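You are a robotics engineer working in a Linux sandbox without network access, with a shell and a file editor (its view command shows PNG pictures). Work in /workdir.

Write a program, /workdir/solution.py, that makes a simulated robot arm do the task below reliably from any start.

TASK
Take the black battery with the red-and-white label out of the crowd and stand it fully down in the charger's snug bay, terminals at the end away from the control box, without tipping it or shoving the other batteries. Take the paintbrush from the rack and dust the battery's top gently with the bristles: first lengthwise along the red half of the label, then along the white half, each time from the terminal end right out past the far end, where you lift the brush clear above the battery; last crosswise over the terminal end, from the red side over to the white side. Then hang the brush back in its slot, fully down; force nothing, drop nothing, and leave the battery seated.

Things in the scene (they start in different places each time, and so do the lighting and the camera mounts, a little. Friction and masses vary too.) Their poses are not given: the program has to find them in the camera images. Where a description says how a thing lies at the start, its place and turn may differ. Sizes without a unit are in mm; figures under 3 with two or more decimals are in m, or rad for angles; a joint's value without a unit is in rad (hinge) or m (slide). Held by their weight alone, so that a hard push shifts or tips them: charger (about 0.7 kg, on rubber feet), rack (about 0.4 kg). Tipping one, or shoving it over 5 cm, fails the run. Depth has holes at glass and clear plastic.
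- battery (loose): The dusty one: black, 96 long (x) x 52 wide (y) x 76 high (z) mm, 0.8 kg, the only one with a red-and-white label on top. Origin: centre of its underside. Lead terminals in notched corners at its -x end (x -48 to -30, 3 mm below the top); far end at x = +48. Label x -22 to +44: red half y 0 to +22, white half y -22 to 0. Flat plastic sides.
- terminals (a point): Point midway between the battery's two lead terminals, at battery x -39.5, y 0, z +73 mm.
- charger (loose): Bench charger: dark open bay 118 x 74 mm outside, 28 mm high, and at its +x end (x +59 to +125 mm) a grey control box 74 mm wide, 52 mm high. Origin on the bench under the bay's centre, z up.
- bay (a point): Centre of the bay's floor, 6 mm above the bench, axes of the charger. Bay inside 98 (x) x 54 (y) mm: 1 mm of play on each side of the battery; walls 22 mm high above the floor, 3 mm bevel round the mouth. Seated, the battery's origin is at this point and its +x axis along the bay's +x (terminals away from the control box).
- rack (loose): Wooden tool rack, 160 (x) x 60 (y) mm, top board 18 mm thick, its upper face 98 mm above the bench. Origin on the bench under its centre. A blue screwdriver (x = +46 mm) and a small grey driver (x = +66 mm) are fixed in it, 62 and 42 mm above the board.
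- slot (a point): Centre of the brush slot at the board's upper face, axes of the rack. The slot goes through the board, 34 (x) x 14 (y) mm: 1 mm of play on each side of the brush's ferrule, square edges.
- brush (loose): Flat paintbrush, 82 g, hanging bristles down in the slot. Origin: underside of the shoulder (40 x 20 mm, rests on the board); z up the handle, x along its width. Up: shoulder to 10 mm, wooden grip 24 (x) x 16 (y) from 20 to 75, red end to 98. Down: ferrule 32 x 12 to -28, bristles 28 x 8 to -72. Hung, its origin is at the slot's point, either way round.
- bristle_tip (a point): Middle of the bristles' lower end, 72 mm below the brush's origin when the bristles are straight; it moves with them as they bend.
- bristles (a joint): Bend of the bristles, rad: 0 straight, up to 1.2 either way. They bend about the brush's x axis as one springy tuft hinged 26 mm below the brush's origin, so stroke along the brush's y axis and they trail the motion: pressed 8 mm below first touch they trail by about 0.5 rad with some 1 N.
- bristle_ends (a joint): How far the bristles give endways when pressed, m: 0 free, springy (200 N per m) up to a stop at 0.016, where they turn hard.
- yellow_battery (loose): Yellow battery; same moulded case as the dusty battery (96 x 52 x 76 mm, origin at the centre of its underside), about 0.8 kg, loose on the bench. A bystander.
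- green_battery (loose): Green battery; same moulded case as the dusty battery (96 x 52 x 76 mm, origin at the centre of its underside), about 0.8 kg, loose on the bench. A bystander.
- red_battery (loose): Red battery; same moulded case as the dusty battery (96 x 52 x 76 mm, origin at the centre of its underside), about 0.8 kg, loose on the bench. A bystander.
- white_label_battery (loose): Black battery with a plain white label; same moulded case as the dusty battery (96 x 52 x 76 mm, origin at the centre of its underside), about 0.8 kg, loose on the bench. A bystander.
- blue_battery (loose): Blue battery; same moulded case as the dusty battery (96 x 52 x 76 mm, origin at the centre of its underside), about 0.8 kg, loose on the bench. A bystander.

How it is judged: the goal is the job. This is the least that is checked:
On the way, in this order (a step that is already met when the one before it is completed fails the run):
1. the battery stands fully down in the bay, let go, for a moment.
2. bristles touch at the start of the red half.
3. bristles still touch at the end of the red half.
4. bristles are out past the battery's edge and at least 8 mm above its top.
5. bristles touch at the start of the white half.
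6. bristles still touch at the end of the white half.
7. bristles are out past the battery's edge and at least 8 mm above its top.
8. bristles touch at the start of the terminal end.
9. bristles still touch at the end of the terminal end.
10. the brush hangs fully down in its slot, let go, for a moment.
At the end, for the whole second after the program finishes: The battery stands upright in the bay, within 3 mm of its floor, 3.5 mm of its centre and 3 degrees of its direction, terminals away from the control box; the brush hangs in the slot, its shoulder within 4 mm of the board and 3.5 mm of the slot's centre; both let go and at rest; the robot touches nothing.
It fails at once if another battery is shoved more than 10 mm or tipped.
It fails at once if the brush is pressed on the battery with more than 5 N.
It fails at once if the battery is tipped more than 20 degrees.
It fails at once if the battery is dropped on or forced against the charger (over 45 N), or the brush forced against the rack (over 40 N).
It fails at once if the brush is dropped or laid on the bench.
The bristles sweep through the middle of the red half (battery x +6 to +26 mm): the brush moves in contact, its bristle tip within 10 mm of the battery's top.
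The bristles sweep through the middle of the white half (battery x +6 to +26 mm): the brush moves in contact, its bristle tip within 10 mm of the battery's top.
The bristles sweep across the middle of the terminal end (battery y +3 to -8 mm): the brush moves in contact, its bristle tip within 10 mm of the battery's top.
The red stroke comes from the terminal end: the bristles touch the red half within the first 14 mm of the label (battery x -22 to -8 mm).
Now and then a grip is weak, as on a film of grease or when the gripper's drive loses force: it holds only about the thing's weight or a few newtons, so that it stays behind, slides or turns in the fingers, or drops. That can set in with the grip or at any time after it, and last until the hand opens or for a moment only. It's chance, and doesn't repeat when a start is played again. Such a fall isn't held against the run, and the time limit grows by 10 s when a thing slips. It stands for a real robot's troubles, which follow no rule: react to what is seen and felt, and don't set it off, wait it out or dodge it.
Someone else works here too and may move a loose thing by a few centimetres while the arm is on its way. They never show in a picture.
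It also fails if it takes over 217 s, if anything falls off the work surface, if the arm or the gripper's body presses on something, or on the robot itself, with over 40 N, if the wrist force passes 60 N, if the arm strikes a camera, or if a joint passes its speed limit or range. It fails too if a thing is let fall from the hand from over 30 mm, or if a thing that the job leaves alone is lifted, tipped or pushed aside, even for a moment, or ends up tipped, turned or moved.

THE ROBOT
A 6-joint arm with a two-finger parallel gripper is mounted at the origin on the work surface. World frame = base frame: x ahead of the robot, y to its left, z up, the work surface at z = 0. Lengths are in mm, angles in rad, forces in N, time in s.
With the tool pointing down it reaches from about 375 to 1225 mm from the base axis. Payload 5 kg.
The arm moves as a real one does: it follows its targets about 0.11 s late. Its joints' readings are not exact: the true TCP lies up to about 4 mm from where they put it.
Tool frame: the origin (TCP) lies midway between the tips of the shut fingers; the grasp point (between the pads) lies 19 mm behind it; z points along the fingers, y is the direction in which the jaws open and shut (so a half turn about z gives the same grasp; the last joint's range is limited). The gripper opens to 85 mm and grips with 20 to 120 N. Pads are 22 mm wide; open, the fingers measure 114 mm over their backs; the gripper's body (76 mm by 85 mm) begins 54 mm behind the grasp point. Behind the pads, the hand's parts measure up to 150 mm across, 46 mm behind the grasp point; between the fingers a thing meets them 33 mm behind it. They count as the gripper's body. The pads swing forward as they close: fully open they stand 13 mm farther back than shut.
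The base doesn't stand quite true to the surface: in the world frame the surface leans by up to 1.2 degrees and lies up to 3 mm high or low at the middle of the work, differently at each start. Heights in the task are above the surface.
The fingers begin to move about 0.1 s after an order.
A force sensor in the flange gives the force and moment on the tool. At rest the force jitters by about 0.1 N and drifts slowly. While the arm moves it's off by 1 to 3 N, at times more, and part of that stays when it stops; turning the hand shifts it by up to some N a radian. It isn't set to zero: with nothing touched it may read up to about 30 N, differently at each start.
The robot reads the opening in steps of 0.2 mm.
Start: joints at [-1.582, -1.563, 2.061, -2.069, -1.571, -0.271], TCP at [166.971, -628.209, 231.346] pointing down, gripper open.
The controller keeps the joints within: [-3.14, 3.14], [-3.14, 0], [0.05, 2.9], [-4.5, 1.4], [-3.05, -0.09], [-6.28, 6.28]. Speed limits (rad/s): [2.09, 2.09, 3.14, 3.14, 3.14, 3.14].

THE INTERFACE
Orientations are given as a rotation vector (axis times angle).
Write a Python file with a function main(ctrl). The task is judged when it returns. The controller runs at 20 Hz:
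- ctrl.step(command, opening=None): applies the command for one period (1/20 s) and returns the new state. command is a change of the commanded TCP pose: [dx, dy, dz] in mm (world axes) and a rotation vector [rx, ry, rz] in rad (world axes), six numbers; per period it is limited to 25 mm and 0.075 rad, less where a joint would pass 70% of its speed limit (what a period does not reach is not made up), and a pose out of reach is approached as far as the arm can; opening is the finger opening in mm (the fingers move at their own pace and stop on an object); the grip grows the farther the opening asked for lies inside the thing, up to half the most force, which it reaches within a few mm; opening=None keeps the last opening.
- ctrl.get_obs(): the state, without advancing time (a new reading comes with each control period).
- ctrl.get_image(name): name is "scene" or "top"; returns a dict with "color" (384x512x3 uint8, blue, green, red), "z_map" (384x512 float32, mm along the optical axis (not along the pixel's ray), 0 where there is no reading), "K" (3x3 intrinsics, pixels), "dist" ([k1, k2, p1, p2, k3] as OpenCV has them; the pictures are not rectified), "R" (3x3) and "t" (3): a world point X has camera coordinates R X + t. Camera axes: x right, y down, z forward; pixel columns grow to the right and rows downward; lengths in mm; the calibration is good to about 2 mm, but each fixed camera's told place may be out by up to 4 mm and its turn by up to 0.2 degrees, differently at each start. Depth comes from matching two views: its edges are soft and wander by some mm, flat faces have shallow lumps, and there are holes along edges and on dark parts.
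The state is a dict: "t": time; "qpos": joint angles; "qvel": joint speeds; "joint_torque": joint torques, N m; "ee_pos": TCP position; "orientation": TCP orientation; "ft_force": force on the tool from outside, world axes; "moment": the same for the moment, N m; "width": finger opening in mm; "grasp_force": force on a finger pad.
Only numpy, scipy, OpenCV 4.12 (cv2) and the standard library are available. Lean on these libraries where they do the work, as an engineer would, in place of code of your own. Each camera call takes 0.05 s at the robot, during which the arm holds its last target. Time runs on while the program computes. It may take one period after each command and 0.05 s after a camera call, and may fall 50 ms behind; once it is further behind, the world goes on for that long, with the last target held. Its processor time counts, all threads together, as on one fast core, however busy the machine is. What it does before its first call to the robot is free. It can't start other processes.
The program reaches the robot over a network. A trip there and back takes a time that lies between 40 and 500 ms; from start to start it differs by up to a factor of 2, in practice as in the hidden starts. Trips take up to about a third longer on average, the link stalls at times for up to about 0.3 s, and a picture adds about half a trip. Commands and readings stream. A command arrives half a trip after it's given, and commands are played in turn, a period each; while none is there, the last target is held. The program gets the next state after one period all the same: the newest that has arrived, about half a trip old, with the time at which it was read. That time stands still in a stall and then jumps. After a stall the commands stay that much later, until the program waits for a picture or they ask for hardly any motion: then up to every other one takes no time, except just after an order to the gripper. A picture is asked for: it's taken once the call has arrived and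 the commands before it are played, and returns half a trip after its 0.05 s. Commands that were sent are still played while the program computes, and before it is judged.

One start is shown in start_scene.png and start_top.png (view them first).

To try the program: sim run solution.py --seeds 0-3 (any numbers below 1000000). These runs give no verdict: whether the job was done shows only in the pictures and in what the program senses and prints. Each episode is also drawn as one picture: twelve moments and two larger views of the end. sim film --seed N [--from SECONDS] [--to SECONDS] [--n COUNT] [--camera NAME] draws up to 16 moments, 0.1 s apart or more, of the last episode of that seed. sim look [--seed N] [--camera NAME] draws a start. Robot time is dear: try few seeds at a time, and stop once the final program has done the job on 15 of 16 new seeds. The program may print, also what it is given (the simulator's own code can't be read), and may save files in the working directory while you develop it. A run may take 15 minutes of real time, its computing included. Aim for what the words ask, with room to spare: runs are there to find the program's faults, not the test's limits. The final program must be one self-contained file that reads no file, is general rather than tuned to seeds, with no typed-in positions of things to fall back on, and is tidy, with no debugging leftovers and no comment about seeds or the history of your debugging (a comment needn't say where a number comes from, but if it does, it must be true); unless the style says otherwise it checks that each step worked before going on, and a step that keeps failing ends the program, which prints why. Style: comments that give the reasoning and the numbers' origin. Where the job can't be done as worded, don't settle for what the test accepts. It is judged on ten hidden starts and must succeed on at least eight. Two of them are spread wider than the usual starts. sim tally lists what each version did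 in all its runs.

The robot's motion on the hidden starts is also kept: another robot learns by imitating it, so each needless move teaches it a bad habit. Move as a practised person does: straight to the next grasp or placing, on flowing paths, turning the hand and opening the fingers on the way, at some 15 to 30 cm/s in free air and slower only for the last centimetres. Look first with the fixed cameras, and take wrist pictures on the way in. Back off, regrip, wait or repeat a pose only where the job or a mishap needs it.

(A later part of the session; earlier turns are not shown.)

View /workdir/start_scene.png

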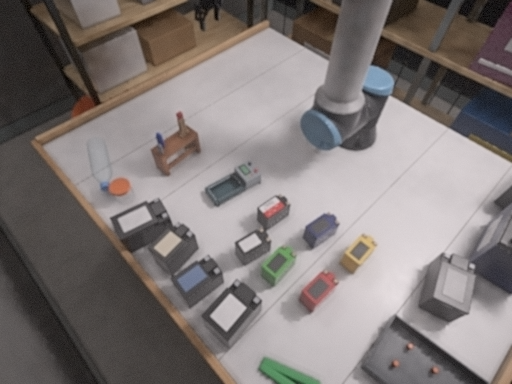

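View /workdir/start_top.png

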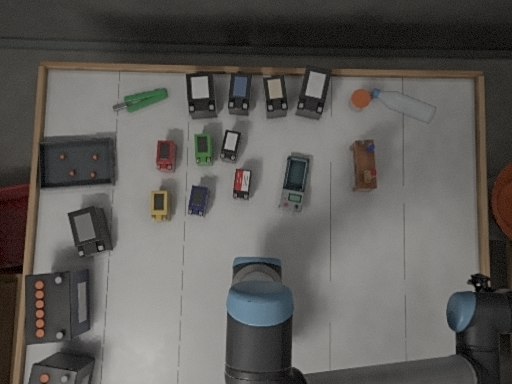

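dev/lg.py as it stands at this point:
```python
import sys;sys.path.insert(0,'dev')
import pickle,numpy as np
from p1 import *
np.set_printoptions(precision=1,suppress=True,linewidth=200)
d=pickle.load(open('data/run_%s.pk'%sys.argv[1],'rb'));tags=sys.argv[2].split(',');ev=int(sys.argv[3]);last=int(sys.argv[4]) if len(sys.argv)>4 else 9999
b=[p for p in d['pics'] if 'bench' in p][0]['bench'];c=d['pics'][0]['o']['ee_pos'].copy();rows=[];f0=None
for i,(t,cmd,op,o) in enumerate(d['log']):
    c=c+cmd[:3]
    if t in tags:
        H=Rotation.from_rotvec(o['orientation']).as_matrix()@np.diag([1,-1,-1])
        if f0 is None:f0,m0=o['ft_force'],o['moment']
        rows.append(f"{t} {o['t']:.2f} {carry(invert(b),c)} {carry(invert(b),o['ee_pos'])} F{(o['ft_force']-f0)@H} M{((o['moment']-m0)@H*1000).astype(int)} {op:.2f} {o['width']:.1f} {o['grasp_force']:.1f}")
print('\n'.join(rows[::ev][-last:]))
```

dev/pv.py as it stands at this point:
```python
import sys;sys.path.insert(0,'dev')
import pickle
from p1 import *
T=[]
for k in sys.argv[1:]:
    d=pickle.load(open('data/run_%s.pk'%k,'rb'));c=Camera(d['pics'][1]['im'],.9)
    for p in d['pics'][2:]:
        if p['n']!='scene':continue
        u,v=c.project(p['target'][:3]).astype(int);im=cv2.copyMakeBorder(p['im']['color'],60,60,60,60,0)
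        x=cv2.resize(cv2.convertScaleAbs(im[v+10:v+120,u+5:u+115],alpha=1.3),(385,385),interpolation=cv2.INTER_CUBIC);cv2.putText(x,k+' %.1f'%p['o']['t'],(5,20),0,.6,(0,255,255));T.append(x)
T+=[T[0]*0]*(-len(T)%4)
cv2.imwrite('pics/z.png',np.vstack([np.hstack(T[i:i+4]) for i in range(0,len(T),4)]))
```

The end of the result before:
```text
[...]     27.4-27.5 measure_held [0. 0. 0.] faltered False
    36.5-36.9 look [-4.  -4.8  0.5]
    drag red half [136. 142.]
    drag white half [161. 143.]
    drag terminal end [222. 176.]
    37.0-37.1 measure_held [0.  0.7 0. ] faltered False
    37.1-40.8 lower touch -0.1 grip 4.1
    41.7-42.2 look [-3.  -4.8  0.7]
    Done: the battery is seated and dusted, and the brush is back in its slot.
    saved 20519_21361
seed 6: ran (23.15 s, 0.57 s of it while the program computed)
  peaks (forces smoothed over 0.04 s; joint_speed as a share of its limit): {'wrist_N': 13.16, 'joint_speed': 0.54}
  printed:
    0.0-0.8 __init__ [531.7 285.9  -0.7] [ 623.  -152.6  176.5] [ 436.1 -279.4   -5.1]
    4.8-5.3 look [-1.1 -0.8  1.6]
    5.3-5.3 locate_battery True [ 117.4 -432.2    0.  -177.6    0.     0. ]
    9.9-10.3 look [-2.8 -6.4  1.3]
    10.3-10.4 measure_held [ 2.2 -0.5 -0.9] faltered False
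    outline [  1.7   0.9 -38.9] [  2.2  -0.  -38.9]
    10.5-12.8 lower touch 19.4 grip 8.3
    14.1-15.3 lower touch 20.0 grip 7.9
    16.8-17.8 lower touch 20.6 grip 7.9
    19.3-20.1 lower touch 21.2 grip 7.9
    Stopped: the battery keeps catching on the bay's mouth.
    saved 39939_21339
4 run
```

```bash
cd /workdir; python3 dev/lg.py 39939_21339 insert_battery 3 | sed -n 10,48p; echo; python3 dev/lg.py 6566_21339 insert_battery 3 | sed -n 9,90p
```

```bash
cd /workdir; python3 dev/lg.py 18581_21367 insert_brush 2 | sed -n 8,80p; python3 dev/lg.py 18581_21367 take_brush 1 | sed -n 22,50p;  python3 dev/pv.py 39939_21339 6566_21339 18581_21367
```

View /workdir/pics/z.png

```text
insert_battery 11.90 [ 621.9 -158.6   66.9] [ 621.4 -158.3   67.7] F[ 0.2  0.2 -0.2] M[ 0  3 -3] 51.91 51.9 7.9
insert_battery 12.06 [ 621.9 -158.6   66.6] [ 621.4 -158.3   67.1] F[0.3 0.2 0.1] M[-4 12 -6] 51.91 51.9 7.9
insert_battery 12.19 [ 621.9 -158.6   65.7] [ 621.4 -158.3   66.5] F[ 0.1  0.4 -0.4] M[17 -3 -3] 51.91 51.9 7.9
insert_battery 12.22 [ 621.9 -158.6   65.7] [ 621.4 -158.3   66.4] F[ 0.1  0.5 -0.2] M[13  2 -4] 51.91 51.9 7.9
insert_battery 12.49 [ 621.9 -158.6   65.1] [ 621.4 -158.3   65.3] F[0.  0.6 1. ] M[ -4  -6 -23] 51.90 51.9 8.0
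insert_battery 12.66 [ 621.9 -158.6   64.5] [ 621.5 -158.3   65.3] F[0.2 0.5 1.6] M[-40 -72 -17] 51.90 51.9 8.0
insert_battery 12.80 [ 621.9 -158.6   64.5] [ 621.5 -158.3   65. ] F[2.8 0.  5.7] M[-175 -655  -11] 51.90 51.9 8.3
insert_battery 12.95 [ 621.9 -158.6   64.5] [ 621.3 -158.3   64.1] F[1.1 0.4 0.8] M[  58 -424  -35] 51.90 51.9 7.8
insert_battery 13.10 [ 621.9 -158.6   64.5] [ 621.3 -158.3   64. ] F[1.1 0.4 0.7] M[  28 -442  -30] 51.90 51.9 7.8
insert_battery 13.25 [ 621.9 -158.6   64.5] [ 621.3 -158.3   64. ] F[1.4 0.3 0.6] M[  22 -448  -27] 51.90 51.9 7.8
insert_battery 13.41 [ 621.9 -158.6   67.2] [ 621.3 -158.3   64. ] F[1.2 0.4 0.8] M[  27 -461  -30] 51.90 51.9 7.8
insert_battery 13.55 [ 621.9 -158.6   67.6] [ 621.3 -158.3   64. ] F[1.2 0.4 0.3] M[  39 -410  -36] 51.90 51.9 7.8
insert_battery 13.71 [ 621.9 -158.6   67.6] [ 621.3 -158.2   65.6] F[-0.3  0.4 -0.7] M[-11  74 -23] 51.90 51.9 7.7
insert_battery 13.85 [ 621.9 -158.6   67.6] [ 621.5 -158.3   67. ] F[-0.1  0.4 -0.3] M[20  6 -7] 51.90 51.9 7.7
insert_battery 14.01 [ 621.9 -158.6   67.6] [ 621.4 -158.3   67. ] F[-0.3  0.6 -0.6] M[ 23   0 -12] 51.90 51.9 7.7
insert_battery 14.14 [ 621.9 -158.6   67.6] [ 621.4 -158.3   67. ] F[-0.3  0.6 -0.7] M[ 21   4 -14] 51.90 51.9 7.7
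insert_battery 14.31 [ 621.9 -158.6   67.1] [ 621.4 -158.3   67. ] F[-0.1  0.3 -0.6] M[ 28   6 -13] 51.90 51.9 7.7
insert_battery 14.45 [ 621.9 -158.6   66.2] [ 621.4 -158.3   66.9] F[ 0.1  0.1 -0.5] M[ 15   1 -15] 51.90 51.9 7.7
insert_battery 14.59 [ 621.9 -158.6   65.6] [ 621.4 -158.3   66.3] F[-0.1  0.2 -0.2] M[13 -2 -8] 51.90 51.9 7.7
insert_battery 14.59 [ 621.9 -158.6   65.6] [ 621.4 -158.3   66.3] F[-0.1  0.2 -0.2] M[13 -2 -8] 51.90 51.9 7.7
insert_battery 14.89 [ 621.9 -158.6   65.3] [ 621.4 -158.3   65.4] F[-0.   0.4  0.3] M[  0  19 -14] 51.90 51.9 7.7
insert_battery 15.05 [ 621.9 -158.6   64.4] [ 621.4 -158.3   65.2] F[0.3 0.5 1.4] M[-28 -84 -25] 51.90 51.9 7.8
insert_battery 15.21 [ 621.9 -158.6   64.4] [ 621.5 -158.3   65.2] F[0.6 0.4 1.9] M[ -69 -161   -9] 51.90 51.9 7.8
insert_battery 15.35 [ 621.9 -158.6   64.4] [ 621.5 -158.3   64.9] F[2.7 0.  4.9] M[-155 -757   -4] 51.90 51.9 8.0
insert_battery 15.51 [ 621.9 -158.6   64.4] [ 621.3 -158.3   64. ] F[0.8 0.3 0.4] M[  31 -383  -33] 51.90 51.9 7.8
insert_battery 15.65 [ 621.9 -158.6   64.4] [ 621.3 -158.3   63.8] F[1.3 0.3 0.7] M[  10 -414  -30] 51.90 51.9 7.8
insert_battery 15.79 [ 621.9 -158.6   64.4] [ 621.3 -158.3   63.8] F[1.  0.  0.9] M[   0 -433  -23] 51.90 51.9 7.8
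insert_battery 15.95 [ 621.9 -158.6   67.1] [ 621.3 -158.3   63.8] F[1.3 0.2 0.7] M[   6 -436  -34] 51.90 51.9 7.8
insert_battery 16.11 [ 621.9 -158.6   67.7] [ 621.3 -158.3   63.8] F[ 1.2 -0.   0.7] M[   9 -438  -35] 51.90 51.9 7.8
insert_battery 16.26 [ 621.9 -158.6   67.7] [ 621.3 -158.2   64. ] F[-0.1  0.3 -1. ] M[   8 -172  -32] 51.90 51.9 7.7
insert_battery 16.38 [ 621.9 -158.6   67.7] [ 621.4 -158.2   66. ] F[0.  0.4 0.1] M[ 41 -52 -11] 51.90 51.9 7.7
insert_battery 16.56 [ 621.9 -158.6   67.7] [ 621.5 -158.3   67.1] F[-0.5  0.1 -0.4] M[ 14   3 -11] 51.90 51.9 7.7
insert_battery 16.70 [ 621.9 -158.6   67.7] [ 621.4 -158.3   67.1] F[-0.6  0.2 -0.8] M[ 14  17 -24] 51.90 51.9 7.7
insert_battery 16.85 [ 621.9 -158.6   67.6] [ 621.4 -158.3   67.1] F[-0.7  0.2 -0.5] M[ 22   9 -23] 51.90 51.9 7.7
insert_battery 17.00 [ 621.9 -158.6   66.9] [ 621.4 -158.3   67.1] F[-0.6  0.2 -0.6] M[ 23   9 -18] 51.90 51.9 7.7
insert_battery 17.05 [ 621.9 -158.6   66.3] [ 621.4 -158.3   67.1] F[-0.6  0.2 -0.6] M[ 28  19 -24] 51.90 51.9 7.7
insert_battery 17.29 [ 621.9 -158.6   66. ] [ 621.4 -158.3   66.4] F[ 0.1 -0.1 -0.9] M[15 -7 -4] 51.90 51.9 7.7
insert_battery 17.45 [ 621.9 -158.6   65.4] [ 621.4 -158.3   66. ] F[-0.2 -0.  -0.7] M[ 5 12 -8] 51.89 51.9 7.7
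insert_battery 17.60 [ 621.9 -158.6   65.1] [ 621.4 -158.3   65.7] F[-0.1  0.1 -0.5] M[  5   3 -12] 51.89 51.9 7.7

insert_battery 11.07 [ 432.2 -149.4   65.8] [ 431.7 -149.    66.7] F[0.2 0.3 0. ] M[11 -8 -4] 51.93 51.9 8.8
insert_battery 11.23 [ 432.2 -149.4   65.2] [ 431.7 -149.    65.7] F[ 0.6  0.8 -0.1] M[ 9 -7 11] 51.93 51.9 8.6
insert_battery 11.39 [ 432.2 -149.4   64.6] [ 431.7 -149.    65.4] F[0.3 0.8 0.2] M[ -9 -44  12] 51.93 51.9 8.5
insert_battery 11.53 [ 432.2 -149.4   64.6] [ 431.7 -149.    65.1] F[1.8 0.4 3.1] M[-204 -383   29] 51.93 51.9 8.6
insert_battery 11.69 [ 432.2 -149.4   64.6] [ 431.7 -149.1   64.5] F[ 8.  -2.2 11.2] M[ -968 -1917   108] 51.93 51.9 8.8
insert_battery 11.80 [ 432.2 -149.4   64.6] [ 431.6 -149.1   64.4] F[ 9.4 -2.8 13.2] M[-1174 -2277   124] 51.93 51.9 9.0
insert_battery 11.99 [ 432.2 -149.4   64.6] [ 431.6 -149.1   64.3] F[ 9.4 -2.6 13.5] M[-1196 -2328   138] 51.93 51.9 9.1
insert_battery 12.14 [ 432.2 -149.4   67.3] [ 431.6 -149.1   64.3] F[ 9.7 -2.9 13.3] M[-1193 -2320   141] 51.93 51.9 9.1
insert_battery 12.29 [ 432.2 -149.4   67.7] [ 431.6 -149.1   64.3] F[ 9.1 -2.7 13. ] M[-1142 -2247   125] 51.93 51.9 9.0
insert_battery 12.44 [ 432.2 -149.4   67.7] [ 431.6 -148.9   65.7] F[ 0.5  1.5 -0. ] M[215  34   9] 51.93 51.9 4.3
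insert_battery 12.59 [ 432.2 -149.4   67.7] [ 431.7 -149.    67.1] F[ 1.9 -0.7  2.1] M[-197 -447   27] 51.93 51.9 3.4
insert_battery 12.74 [ 432.2 -149.4   67.7] [ 431.7 -149.    67.2] F[ 2.3 -0.2  2.4] M[-154 -464   23] 51.93 51.9 3.3
insert_battery 12.85 [ 432.2 -149.4   67.7] [ 431.7 -149.    67.2] F[ 2.1 -0.5  2.4] M[-161 -456   20] 51.93 51.9 3.3
insert_battery 13.04 [ 432.1 -150.2   67.6] [ 431.7 -149.    67.2] F[ 2.3 -0.4  2.3] M[-152 -459   20] 51.92 51.9 3.3
insert_battery 13.19 [ 432.  -151.3   67. ] [ 431.7 -149.    67.2] F[ 2.3 -0.4  2.1] M[-162 -455   20] 51.91 51.9 3.3
insert_battery 13.32 [ 432.  -151.3   66.1] [ 431.6 -149.3   67.2] F[ 2.2 -2.2  2.9] M[-683 -540   93] 51.89 51.9 4.3
insert_battery 13.49 [ 432.  -151.3   65.2] [ 431.5 -150.5   66.7] F[ 3.5 -3.1  5.5] M[-1042  -801   139] 51.88 51.9 5.2
insert_battery 13.64 [ 432.  -151.3   65.2] [ 431.5 -150.9   66. ] F[ 7.3 -3.  10.9] M[-1074 -1770   114] 51.88 51.9 6.9
insert_battery 13.77 [ 432.  -151.3   65.2] [ 431.5 -151.1   65.4] F[ 7.4 -2.  10.8] M[ -683 -1909    56] 51.88 51.9 6.0
insert_battery 13.93 [ 432.  -151.3   65.2] [ 431.5 -151.1   64.9] F[ 7.3 -1.5  9.1] M[ -460 -1808    24] 51.88 51.9 4.3
insert_battery 14.05 [ 432.  -151.3   65.2] [ 431.5 -151.1   64.9] F[ 7.3 -1.7  9.3] M[ -512 -1851    36] 51.88 51.9 4.3
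insert_battery 14.23 [ 432.  -151.3   66.7] [ 431.5 -151.1   64.9] F[ 7.3 -1.6  9.4] M[ -513 -1849    35] 51.88 51.9 4.3
insert_battery 14.39 [ 432.  -151.3   69.1] [ 431.5 -151.1   64.9] F[ 7.3 -1.6  9.3] M[ -511 -1851    35] 51.88 51.9 4.3
insert_battery 14.54 [ 432.  -151.3   69.1] [ 431.5 -151.    65.5] F[ 1.2 -0.  -0.3] M[  78 -345  -22] 51.88 51.9 4.5
insert_battery 14.67 [ 432.  -151.3   69.1] [ 431.6 -150.9   67.7] F[ 0.3  0.4 -0.1] M[21 -8  2] 51.88 51.9 4.7
insert_battery 14.82 [ 432.  -151.3   69.1] [ 431.6 -150.9   68.6] F[ 0.3  0.6 -0.3] M[  7 -15  -3] 51.88 51.9 4.7
insert_battery 14.99 [ 432.  -151.3   69.1] [ 431.5 -150.9   68.6] F[ 0.2  0.2 -0.5] M[ 5 -5  3] 51.88 51.9 4.7
insert_battery 15.12 [ 431.6 -151.3   69. ] [ 431.5 -150.9   68.6] F[ 0.4  0.4 -0.4] M[10 -2 11] 51.88 51.9 4.7
insert_battery 15.28 [ 430.3 -151.4   67.3] [ 431.5 -150.9   68.6] F[ 0.5  0.2 -0.5] M[  6 -16   5] 51.87 51.9 4.7
insert_battery 15.44 [ 430.1 -151.4   65.8] [ 431.3 -150.9   68.5] F[-0.   0.5  0. ] M[11 27  7] 51.86 51.9 4.8
insert_battery 15.53 [ 430.1 -151.4   64.9] [ 430.7 -151.    68.1] F[ 0.3  0.3 -0.4] M[13 -5  5] 51.85 51.9 5.0
insert_battery 15.70 [ 430.1 -151.4   64.3] [ 429.7 -150.9   66.1] F[ 0.9  0.8 -0.7] M[  9 -30   3] 51.84 51.9 5.4
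insert_battery 15.89 [ 430.1 -151.4   64.3] [ 429.6 -151.    64.9] F[ 1.   0.3 -0.7] M[ 14 -10  16] 51.84 51.9 5.7
insert_battery 16.03 [ 430.1 -151.4   63.7] [ 429.6 -151.    64.1] F[ 1.5  0.5 -0.2] M[ 12 -20   9] 51.83 51.9 5.9
insert_battery 16.19 [ 430.1 -151.4   63.1] [ 429.7 -151.    63.9] F[1.3 0.5 1.1] M[-75 -90  20] 51.82 51.9 6.1
insert_battery 16.32 [ 430.1 -151.4   63.1] [ 429.7 -151.    63.7] F[ 2.6 -0.2  3. ] M[-160 -447   37] 51.82 51.9 6.3
insert_battery 16.48 [ 430.1 -151.4   63.1] [ 429.6 -151.    62.9] F[2.6 1.  0.5] M[  61 -501   21] 51.82 51.9 6.5
insert_battery 16.63 [ 430.1 -151.4   63.1] [ 429.6 -151.    62.6] F[2.2 0.5 0.7] M[  22 -483   26] 51.82 51.9 6.7
insert_battery 16.79 [ 430.1 -151.4   63.1] [ 429.6 -151.    62.6] F[2.5 0.3 1.1] M[   1 -498   33] 51.82 51.9 6.8
insert_battery 16.93 [ 430.1 -151.4   64.6] [ 429.6 -151.    62.6] F[2.4 0.4 0.9] M[   4 -499   35] 51.82 51.9 6.8
insert_battery 17.09 [ 430.1 -151.4   66.3] [ 429.6 -151.    62.6] F[2.6 0.5 0.9] M[   7 -499   30] 51.82 51.9 6.8
insert_battery 17.21 [ 430.1 -151.4   66.3] [ 429.5 -151.    62.7] F[ 1.8  0.3 -0.8] M[ 117 -321   12] 51.82 51.9 6.8
insert_battery 17.39 [ 430.1 -151.4   66.3] [ 429.7 -151.    65.3] F[ 0.3  1.  -0.6] M[ 22 -11   9] 51.82 51.9 6.9
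insert_battery 17.54 [ 430.1 -151.4   66.3] [ 429.7 -151.    65.8] F[ 0.4  0.5 -0.5] M[ 0 -7  8] 51.82 51.9 6.9
insert_battery 17.67 [ 430.1 -151.4   66.3] [ 429.6 -151.    65.8] F[ 0.4  0.5 -0.6] M[12  1  8] 51.82 51.9 6.9
insert_battery 17.83 [ 430.1 -151.4   66.2] [ 429.6 -151.    65.8] F[ 0.4  0.4 -0.6] M[14 -7 10] 51.82 51.9 6.9
insert_battery 17.99 [ 430.1 -151.4   65.4] [ 429.6 -151.    65.8] F[ 0.3  0.5 -0.7] M[13 -8 11] 51.81 51.9 6.9
insert_battery 18.12 [ 430.1 -151.4   64.5] [ 429.6 -151.    65.7] F[ 0.1  0.7 -0.4] M[14 -6  6] 51.81 51.9 6.9
insert_battery 18.29 [ 430.1 -151.4   63.9] [ 429.7 -151.    65.2] F[ 0.2  0.9 -0.4] M[13 -7  8] 51.81 51.9 7.0
insert_battery 18.42 [ 430.1 -151.4   63.9] [ 429.6 -151.    64.5] F[ 0.7  0.7 -0.1] M[ -3 -19   6] 51.81 51.9 7.0
insert_battery 18.59 [ 430.1 -151.4   63.3] [ 429.6 -151.    63.6] F[1.5 0.6 0.4] M[  43 -260   17] 51.80 51.9 7.2
insert_battery 18.73 [ 430.1 -151.4   62.7] [ 429.6 -151.    63.4] F[1.7 1.  0.5] M[  23 -387   32] 51.80 51.9 7.2
insert_battery 18.88 [ 430.1 -151.4   62.4] [ 429.6 -151.    63. ] F[1.9 0.9 0.8] M[   1 -469   39] 51.80 51.9 7.3
insert_battery 19.02 [ 430.1 -151.4   61.8] [ 429.6 -151.    62.4] F[2.  1.2 0.6] M[  16 -483   46] 51.80 51.9 7.4
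insert_battery 19.16 [ 430.1 -151.4   61.5] [ 429.6 -151.    62.1] F[2.3 1.2 0.7] M[   9 -503   51] 51.80 51.9 7.4
insert_battery 19.32 [ 430.1 -151.4   61.2] [ 429.6 -151.    61.7] F[1.9 1.1 0.9] M[  -1 -543   43] 51.79 51.9 7.5
insert_battery 19.48 [ 430.1 -151.4   60.3] [ 429.6 -151.    61.1] F[2.  1.4 0.7] M[  -4 -520   45] 51.79 51.9 7.5
insert_battery 19.64 [ 430.1 -151.4   60. ] [ 429.6 -151.    60.7] F[2.3 1.2 1. ] M[ -16 -534   48] 51.79 51.9 7.6
insert_battery 19.77 [ 430.1 -151.4   59.7] [ 429.6 -151.    60.2] F[2.3 1.4 0.5] M[  20 -538   45] 51.79 51.9 7.6
insert_battery 19.94 [ 430.1 -151.4   58.2] [ 429.6 -151.    59.7] F[2.3 1.1 0.6] M[   3 -532   47] 51.79 51.9 7.7
insert_battery 20.07 [ 430.1 -151.4   54.1] [ 429.6 -151.    59.4] F[2.8 1.1 0.8] M[  -3 -550   52] 51.79 51.9 7.7
insert_battery 20.24 [ 430.1 -151.4   49.6] [ 429.6 -151.    58.3] F[3.  0.7 1.2] M[  -3 -656   50] 51.79 51.9 7.8
insert_battery 20.39 [ 430.1 -151.4   45.3] [ 429.6 -151.    54.9] F[2.1 0.6 1.3] M[   2 -618   42] 51.79 51.9 7.8
insert_battery 20.54 [ 430.1 -151.4   42.9] [ 429.6 -151.    50.4] F[1.8 0.7 1.9] M[   9 -583   42] 51.79 51.9 7.8
insert_battery 20.68 [ 430.1 -151.4   42.6] [ 430.7 -151.4   47.1] F[-8.7 -6.6 20.9] M[-2120  2424     2] 51.79 51.9 10.1
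insert_battery 20.83 [ 430.1 -151.4   42.6] [ 430.8 -151.4   44.2] F[  0.2 -13.1  34.7] M[-3951   126     9] 51.79 51.9 13.2
insert_battery 20.97 [ 430.1 -151.4   42.6] [ 430.8 -151.4   43.3] F[  0.2 -13.8  34.9] M[-3990    25     5] 51.79 51.9 13.4
insert_battery 21.12 [ 430.1 -151.4   42.6] [ 430.8 -151.4   43.2] F[  0.6 -14.   35.5] M[-4095   -71     9] 51.79 51.9 13.5
insert_battery 21.28 [ 430.1 -151.4   43. ] [ 430.8 -151.4   43.2] F[  0.5 -13.9  35.5] M[-4078   -64     4] 51.79 51.9 13.5
insert_battery 21.43 [ 430.1 -151.4   47.1] [ 430.8 -151.4   43.2] F[  0.5 -14.   35.5] M[-4081   -68     8] 51.79 51.9 13.5
insert_battery 21.58 [ 430.1 -151.4   51.2] [ 430.8 -151.4   43.3] F[-2.9 -9.7 24.9] M[-2881   837    55] 51.79 51.9 11.9
insert_battery 21.73 [ 430.1 -151.4   51.7] [ 429.7 -150.9   45. ] F[-0.9  0.8 -0.9] M[-21 449  35] 51.79 51.9 8.9
insert_battery 21.88 [ 430.1 -151.4   51.7] [ 429.7 -150.9   49. ] F[-0.7  0.8 -0.9] M[-19 394  35] 51.79 51.9 8.9
insert_battery 22.04 [ 430.1 -151.4   51.7] [ 429.8 -151.    51.2] F[-0.5  0.7 -1.6] M[ 21 354  36] 51.79 51.9 8.9
insert_battery 22.18 [ 430.1 -151.4   51.7] [ 429.8 -151.    51.3] F[-0.9  0.9 -1.6] M[120 501  65] 51.79 51.9 8.9
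insert_battery 22.32 [ 430.1 -151.4   51.7] [ 429.7 -151.    51.3] F[-0.9  0.9 -2.1] M[126 503  51] 51.79 51.9 8.9
```

```text
insert_brush 31.38 [ 458.9 -339.1  183.7] [ 458.7 -338.9  191.8] F[0.9 1.4 0.1] M[45  2 -9] 15.96 16.0 6.9
insert_brush 31.49 [ 458.9 -339.1  183.4] [ 458.8 -339.   186.9] F[0.6 1.  0.3] M[ 22 -19  -5] 15.97 16.0 6.3
insert_brush 31.59 [ 458.9 -339.1  182.8] [ 458.8 -339.   184.5] F[0.5 1.4 0.1] M[37  6  1] 15.97 16.0 1.6
insert_brush 31.68 [ 458.9 -339.1  182.2] [ 458.8 -339.   183.6] F[0.7 1.1 0.9] M[ 31  -3 -13] 15.96 16.0 1.4
insert_brush 31.78 [ 458.9 -339.1  181.6] [ 458.8 -339.1  183. ] F[0.5 1.  0.4] M[ 40  -5 -15] 15.95 16.0 1.1
insert_brush 31.88 [ 458.9 -339.1  181. ] [ 458.8 -339.1  182.5] F[0.3 1.4 0.6] M[32 -6  0] 15.94 16.0 1.1
insert_brush 31.98 [ 458.9 -339.1  180.7] [ 458.9 -339.2  182.1] F[0.4 0.6 5.1] M[-157   -8  -15] 15.93 16.0 1.8
insert_brush 32.08 [ 458.9 -339.1  180.7] [ 459.1 -339.3  181.7] F[0.7 0.6 6.8] M[-249   -2   -8] 15.93 16.0 2.5
insert_brush 32.17 [ 458.9 -339.1  180.7] [ 459.1 -339.3  181.4] F[0.9 0.7 7. ] M[-257   -8  -11] 15.93 16.0 2.7
insert_brush 32.27 [ 458.9 -339.1  180.7] [ 459.1 -339.4  181.2] F[0.8 0.3 6.9] M[-287   -2  -11] 15.93 16.0 2.8
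insert_brush 32.38 [ 458.9 -339.1  180.7] [ 459.1 -339.4  181.1] F[1.  0.3 6.9] M[-298  -26   -7] 15.93 16.0 2.9
insert_brush 32.46 [ 458.9 -339.1  180.7] [ 459.1 -339.4  181.1] F[0.9 0.1 7.1] M[-298  -24   -4] 15.93 16.0 2.9
insert_brush 32.58 [ 458.9 -339.1  181.8] [ 459.1 -339.4  181.1] F[1.1 0.1 7.1] M[-305  -33   -5] 15.93 16.0 2.9
insert_brush 32.68 [ 458.9 -339.1  182.2] [ 459.1 -339.4  181.1] F[0.9 0.3 6.7] M[-295  -28   -1] 15.93 16.0 2.9
insert_brush 32.77 [ 458.9 -339.1  182.2] [ 459.  -339.2  181.4] F[0.6 0.9 2.2] M[-71  80  -8] 15.93 16.0 1.9
insert_brush 32.88 [ 458.9 -339.1  182.2] [ 458.9 -339.1  181.9] F[1.3 1.1 0.6] M[ 33 -30  -2] 15.93 16.0 1.6
insert_brush 32.98 [ 458.9 -339.1  182.2] [ 458.8 -339.1  182.1] F[1.  1.1 0.4] M[ 33 -23 -10] 15.93 16.0 1.6
insert_brush 33.09 [ 458.9 -339.1  182.2] [ 458.8 -339.1  182.1] F[1.  1.3 0.5] M[ 41 -25  -3] 15.93 16.0 1.6
insert_brush 33.19 [ 458.9 -339.1  182.2] [ 458.8 -339.1  182.1] F[1.  1.2 0.3] M[ 42 -24 -13] 15.93 16.0 1.6
insert_brush 33.27 [ 458.8 -339.4  182.1] [ 458.8 -339.1  182.1] F[1.  1.3 0.5] M[ 44 -27  -8] 15.93 16.0 1.6
insert_brush 33.38 [ 458.7 -340.1  181.6] [ 458.8 -339.1  182.1] F[0.9 1.4 0.4] M[ 40 -31  -8] 15.92 16.0 1.6
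insert_brush 33.47 [ 458.7 -340.4  181. ] [ 458.8 -339.1  182.1] F[1.  1.1 0.4] M[ 24 -21  -1] 15.91 16.0 1.7
insert_brush 33.58 [ 458.7 -340.4  180.4] [ 458.7 -339.7  181.8] F[0.8 1.3 0.5] M[ 40 -26  -8] 15.90 16.0 1.9
insert_brush 33.68 [ 458.7 -340.4  180.4] [ 458.7 -340.2  181.4] F[0.8 0.1 6. ] M[-366 -160   -4] 15.90 16.0 3.3
insert_brush 33.77 [ 458.7 -340.4  180.4] [ 458.9 -340.6  181.2] F[ 1.1 -0.9 11.2] M[-576 -290   -7] 15.90 16.0 5.4
insert_brush 33.84 [ 458.7 -340.4  180.4] [ 459.  -340.8  181.2] F[ 1.3 -1.3 13. ] M[-738 -382   -7] 15.90 16.0 6.5
insert_brush 33.84 [ 458.7 -340.4  180.4] [ 459.  -340.8  181.2] F[ 1.3 -1.3 13. ] M[-738 -382   -7] 15.90 16.0 6.5
insert_brush 34.08 [ 458.7 -340.4  180.4] [ 459.1 -340.8  181.2] F[ 1.5 -1.1 13.2] M[-773 -389   -7] 15.90 16.0 6.8
insert_brush 34.17 [ 458.7 -340.4  180.7] [ 459.1 -340.8  181.1] F[ 1.5 -1.1 13.3] M[-772 -399  -21] 15.90 16.0 6.8
insert_brush 34.28 [ 458.7 -340.4  181.9] [ 459.1 -340.8  181.1] F[ 1.4 -1.3 13.4] M[-767 -387  -12] 15.90 16.0 6.8
insert_brush 34.38 [ 458.7 -340.4  181.8] [ 459.1 -340.8  181.2] F[ 1.4 -1.1 13. ] M[-771 -383  -11] 15.90 16.0 6.8
insert_brush 34.48 [ 458.7 -340.4  181.4] [ 459.1 -340.8  181.2] F[ 1.5 -1.2 13. ] M[-765 -387   -8] 15.91 16.0 6.8
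insert_brush 34.58 [ 458.7 -340.4  180.7] [ 458.9 -340.6  181.4] F[0.3 0.7 4.6] M[-112  -77   -8] 15.92 16.0 3.8
insert_brush 34.67 [ 458.7 -340.4  180.1] [ 458.7 -340.4  181.6] F[0.2 1.  0.5] M[24 -5 -7] 15.92 16.0 2.6
insert_brush 34.78 [ 458.7 -340.4  180.1] [ 458.7 -340.4  181.6] F[0.4 0.6 0.4] M[38 -4 -2] 15.91 16.0 2.6
insert_brush 34.88 [ 458.7 -340.4  180.1] [ 458.8 -340.5  181.3] F[ 1.2 -0.2  8.1] M[-391 -321   -9] 15.91 16.0 4.2
insert_brush 34.98 [ 458.7 -340.4  180.1] [ 459.  -340.8  181.1] F[ 1.1 -0.7 12.8] M[-628 -292   -4] 15.91 16.0 6.0
insert_brush 35.09 [ 458.7 -340.4  180.1] [ 459.1 -340.9  181. ] F[ 1.3 -1.4 14.7] M[-764 -390   -9] 15.91 16.0 6.9
insert_brush 35.19 [ 458.7 -340.4  180.1] [ 459.1 -340.9  181. ] F[ 1.5 -1.5 14.7] M[-783 -413   -9] 15.91 16.0 7.0
insert_brush 35.28 [ 458.7 -340.4  180.1] [ 459.1 -340.9  181. ] F[ 1.6 -1.4 14.8] M[-790 -408   -9] 15.91 16.0 7.0
insert_brush 35.39 [ 458.7 -340.4  181.2] [ 459.1 -340.9  181. ] F[ 1.8 -1.6 14.8] M[-790 -420   -7] 15.91 16.0 7.0
insert_brush 35.48 [ 458.7 -340.4  181.6] [ 459.1 -340.9  181. ] F[ 1.7 -1.4 14.7] M[-787 -422    0] 15.91 16.0 7.0
insert_brush 35.58 [ 458.7 -340.4  181.4] [ 459.1 -340.9  181. ] F[ 1.6 -1.5 14.6] M[-774 -414   -1] 15.92 16.0 7.0
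insert_brush 35.68 [ 458.7 -340.4  180.8] [ 459.  -340.7  181.2] F[ 0.5 -0.6  5.9] M[-361 -142    2] 15.93 16.0 5.1
insert_brush 35.78 [ 458.7 -340.4  180.1] [ 458.7 -340.5  181.5] F[0.5 0.5 0.7] M[26 -5 -4] 15.93 16.0 2.6
insert_brush 35.89 [ 458.7 -340.4  179.8] [ 458.7 -340.4  181.3] F[0.6 0.4 3.1] M[-52 -63   0] 15.92 16.0 2.8
insert_brush 35.99 [ 458.7 -340.4  179.8] [ 458.8 -340.6  181.1] F[ 1.4 -0.7 10. ] M[-472 -336    1] 15.92 16.0 4.6
insert_brush 36.09 [ 458.7 -340.4  179.8] [ 459.1 -340.9  180.9] F[ 1.5 -1.9 14.1] M[-663 -305   -1] 15.92 16.0 6.2
insert_brush 36.17 [ 458.7 -340.4  179.8] [ 459.2 -341.   180.8] F[ 1.5 -1.7 15.6] M[-768 -399    0] 15.92 16.0 7.0
insert_brush 36.28 [ 458.7 -340.4  179.8] [ 459.2 -341.   180.8] F[ 1.5 -2.  15.6] M[-807 -429    0] 15.92 16.0 7.1
insert_brush 36.37 [ 458.7 -340.4  179.8] [ 459.2 -341.   180.8] F[ 1.5 -2.  15.6] M[-802 -437   -3] 15.92 16.0 7.1
insert_brush 36.46 [ 458.7 -340.4  179.8] [ 459.2 -341.   180.8] F[ 1.6 -1.9 15.3] M[-808 -434    0] 15.92 16.0 7.1
insert_brush 36.58 [ 458.7 -340.4  179.8] [ 459.2 -341.   180.8] F[ 1.6 -2.1 15.4] M[-811 -434   -5] 15.92 16.0 7.1
insert_brush 36.67 [ 458.7 -340.4  179.8] [ 459.2 -341.   180.8] F[ 1.6 -1.8 15.6] M[-810 -434   -6] 15.92 16.0 7.1
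insert_brush 36.78 [ 458.7 -340.4  179.8] [ 459.2 -341.   180.8] F[ 1.3 -2.  15.6] M[-810 -436   -4] 15.92 16.0 7.1
insert_brush 36.88 [ 458.7 -340.4  179.8] [ 459.2 -341.   180.8] F[ 1.6 -1.9 15.2] M[-811 -432    0] 15.92 16.0 7.1
insert_brush 36.98 [ 458.7 -340.4  179.8] [ 459.2 -341.   180.8] F[ 1.4 -2.  15.8] M[-812 -436   -5] 15.92 16.0 7.1
insert_brush 37.08 [ 458.7 -340.4  179.8] [ 459.2 -341.   180.8] F[ 1.7 -2.1 15.4] M[-811 -429   -3] 15.92 16.0 7.1
insert_brush 37.18 [ 458.7 -340.4  179.8] [ 459.2 -341.   180.8] F[ 1.6 -2.1 15.4] M[-814 -430   -4] 15.92 16.0 7.1
insert_brush 37.27 [ 458.7 -340.4  179.8] [ 459.2 -341.   180.8] F[ 1.6 -2.  15.5] M[-805 -429   -3] 15.92 16.0 7.1
insert_brush 37.27 [ 458.7 -340.4  179.8] [ 459.2 -341.   180.8] F[ 1.6 -2.  15.5] M[-805 -429   -3] 15.92 16.0 7.1
insert_brush 37.49 [ 458.7 -340.4  179.8] [ 459.2 -341.   180.8] F[ 1.6 -2.  15.4] M[-808 -432    0] 15.92 16.0 7.1
insert_brush 37.58 [ 458.7 -340.4  179.8] [ 459.2 -341.   180.8] F[ 1.4 -2.1 15.4] M[-814 -435   -6] 15.92 16.0 7.1
insert_brush 37.67 [ 458.7 -340.4  179.8] [ 459.2 -341.   180.8] F[ 1.6 -2.  15.3] M[-802 -441   -5] 15.92 16.0 7.1
insert_brush 37.78 [ 458.7 -340.4  179.8] [ 459.2 -341.   180.8] F[ 1.6 -2.  15.5] M[-805 -438    2] 15.92 16.0 7.1
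insert_brush 37.88 [ 458.7 -340.4  179.8] [ 459.2 -341.   180.8] F[ 1.5 -2.2 15.5] M[-809 -436   -7] 15.92 16.0 7.1
insert_brush 37.98 [ 458.7 -340.4  180.2] [ 459.2 -341.   180.8] F[ 1.6 -1.9 15.5] M[-801 -440   -1] 15.92 16.0 7.1
insert_brush 38.08 [ 458.7 -340.4  181.3] [ 459.2 -341.   180.8] F[ 1.5 -2.  15.4] M[-807 -434   -3] 15.92 16.0 7.1
insert_brush 38.18 [ 458.7 -340.4  181.3] [ 459.1 -341.   180.9] F[ 1.3 -1.3 12.7] M[-667 -350    2] 15.93 16.0 6.6
insert_brush 38.28 [ 458.7 -340.4  180.8] [ 458.9 -340.6  181.2] F[0.1 0.6 2.6] M[-90  77  -2] 15.93 16.0 3.8
insert_brush 38.38 [ 458.7 -340.4  180.1] [ 458.7 -340.4  181.3] F[-0.1  1.1  1.1] M[58 44 -9] 15.93 16.0 2.5
insert_brush 38.49 [ 458.7 -340.4  179.5] [ 458.7 -340.5  181.1] F[0.6 0.5 4.2] M[-107  -81    0] 15.93 16.0 3.0
insert_brush 38.58 [ 458.7 -340.4  179.5] [ 458.9 -340.6  180.9] F[ 1.1 -0.2 10. ] M[-444 -292  -17] 15.92 16.0 4.5
take_brush 18.05 [ 458.9 -339.1  154.3] [ 458.8 -339.   154.8] F[0.4 1.4 0.7] M[38 -9 -7] 10.00 36.0 0.0
take_brush 18.10 [ 458.9 -339.1  154.3] [ 458.8 -339.   154.4] F[0.2 1.3 0.5] M[32  0 -3] 10.00 36.0 0.0
take_brush 18.16 [ 458.9 -339.1  154.3] [ 458.8 -339.1  154.3] F[0.  1.  0.4] M[35  7 -7] 10.00 36.0 0.0
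take_brush 18.20 [ 458.9 -339.1  154.3] [ 458.9 -339.1  154.3] F[-0.1  1.3  0.4] M[30  9 -9] 10.00 31.3 0.0
take_brush 18.24 [ 458.9 -339.1  154.3] [ 458.9 -339.1  154.3] F[0.  1.3 0.6] M[35  7 -8] 10.00 25.1 0.0
take_brush 18.30 [ 458.9 -339.1  154.3] [ 458.9 -339.1  154.3] F[0.  0.8 0.5] M[-107   25   -8] 10.00 16.4 0.2
take_brush 18.36 [ 458.9 -339.1  154.3] [ 458.9 -339.1  154.3] F[-0.4  0.8  1.4] M[-123   33  -22] 10.00 14.9 59.5
take_brush 18.41 [ 458.9 -339.1  154.4] [ 458.9 -339.1  154.3] F[-0.3  0.8  1.9] M[-139   34  -19] 10.00 14.9 59.5
take_brush 18.44 [ 458.9 -339.1  155.3] [ 458.9 -339.1  154.3] F[-0.4  0.9  1.8] M[-135   39  -21] 10.00 14.9 59.5
take_brush 18.50 [ 458.9 -339.1  157.4] [ 458.9 -339.1  154.3] F[-0.2  0.8  1.8] M[-128   41  -19] 10.00 14.9 59.5
take_brush 18.55 [ 458.9 -339.1  161.2] [ 458.9 -339.1  154.3] F[-0.4  0.9  1.6] M[-119   41  -26] 10.00 14.9 59.5
take_brush 18.60 [ 458.9 -339.1  166.9] [ 458.9 -339.1  154.4] F[-0.4  1.1 -0. ] M[-34  86 -11] 10.00 14.9 59.3
take_brush 18.65 [ 458.9 -339.1  174.3] [ 458.8 -339.   154.6] F[ 0.1  1.4 -0.7] M[ 35   2 -10] 10.00 14.9 59.2
take_brush 18.69 [ 458.9 -339.1  182.9] [ 458.8 -339.   155.3] F[ 0.7  1.  -0.9] M[37 -3 -5] 10.00 14.9 59.2
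take_brush 18.73 [ 458.9 -339.1  192.3] [ 458.7 -338.9  156.3] F[ 0.1  0.8 -1.5] M[ 19 -20  -9] 10.00 14.9 59.2
take_brush 18.80 [ 458.9 -339.1  201.8] [ 458.7 -338.9  161. ] F[ 0.4  1.2 -2.5] M[ 23  -8 -12] 10.00 14.9 59.2
take_brush 18.82 [ 459.  -339.   211.1] [ 458.7 -338.8  163.4] F[ 0.5  1.  -3.5] M[ 22 -28   0] 10.00 14.9 59.2
take_brush 18.90 [ 459.7 -338.3  220. ] [ 458.7 -338.9  173.1] F[ 0.8  1.9 -1.2] M[ 36  -5 -13] 10.00 14.9 59.2
take_brush 18.95 [ 461.4 -336.6  227.7] [ 458.8 -339.   181.2] F[-0.1  1.3 -1.8] M[ 24 -12  -5] 10.00 14.9 59.2
take_brush 19.01 [ 464.7 -333.3  233.9] [ 458.8 -339.1  191.7] F[-0.4  0.7 -1.3] M[ 35  -3 -14] 10.00 14.9 59.2
take_brush 19.02 [ 469.7 -328.2  238.2] [ 458.9 -339.1  194.7] F[ 0.5  0.6 -0.5] M[ 44 -15 -10] 10.00 14.9 59.2
take_brush 19.11 [ 476.6 -321.4  240.7] [ 459.3 -338.8  210.1] F[ 0.9  1.8 -1.9] M[110 -77  -8] 10.00 14.9 59.2
take_brush 19.16 [ 484.7 -313.2  241.9] [ 460.3 -337.9  218.7] F[-0.1  1.3 -0.7] M[143 -94  -5] 10.00 14.9 59.2
take_brush 19.19 [ 493.7 -304.2  242.2] [ 461.5 -336.8  223.9] F[1.6 2.1 0.1] M[ 175 -123   -8] 10.00 14.9 59.2
take_brush 19.25 [ 503.  -295.   242.3] [ 465.1 -333.3  231.5] F[ 1.8  2.4 -0.1] M[ 222 -153   -2] 10.00 14.9 59.2
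take_brush 19.30 [ 512.3 -285.6  242.2] [ 469.8 -328.6  236.3] F[-0.2  3.1  0.2] M[ 210 -140  -10] 10.00 14.9 59.2
take_brush 19.35 [ 521.6 -276.3  242.2] [ 476.2 -322.3  239.3] F[1.  1.6 1.5] M[ 183 -100  -26] 10.00 14.9 59.1
take_brush 19.40 [ 530.9 -267.   242. ] [ 483.7 -314.7  241.1] F[1.1 2.1 0.1] M[122 -55 -18] 10.00 14.9 59.1
take_brush 19.45 [ 540.2 -257.7  241.7] [ 492.2 -306.2  241.8] F[ 1.9  1.  -1.1] M[ 70 -33 -35] 10.00 14.9 59.1
```

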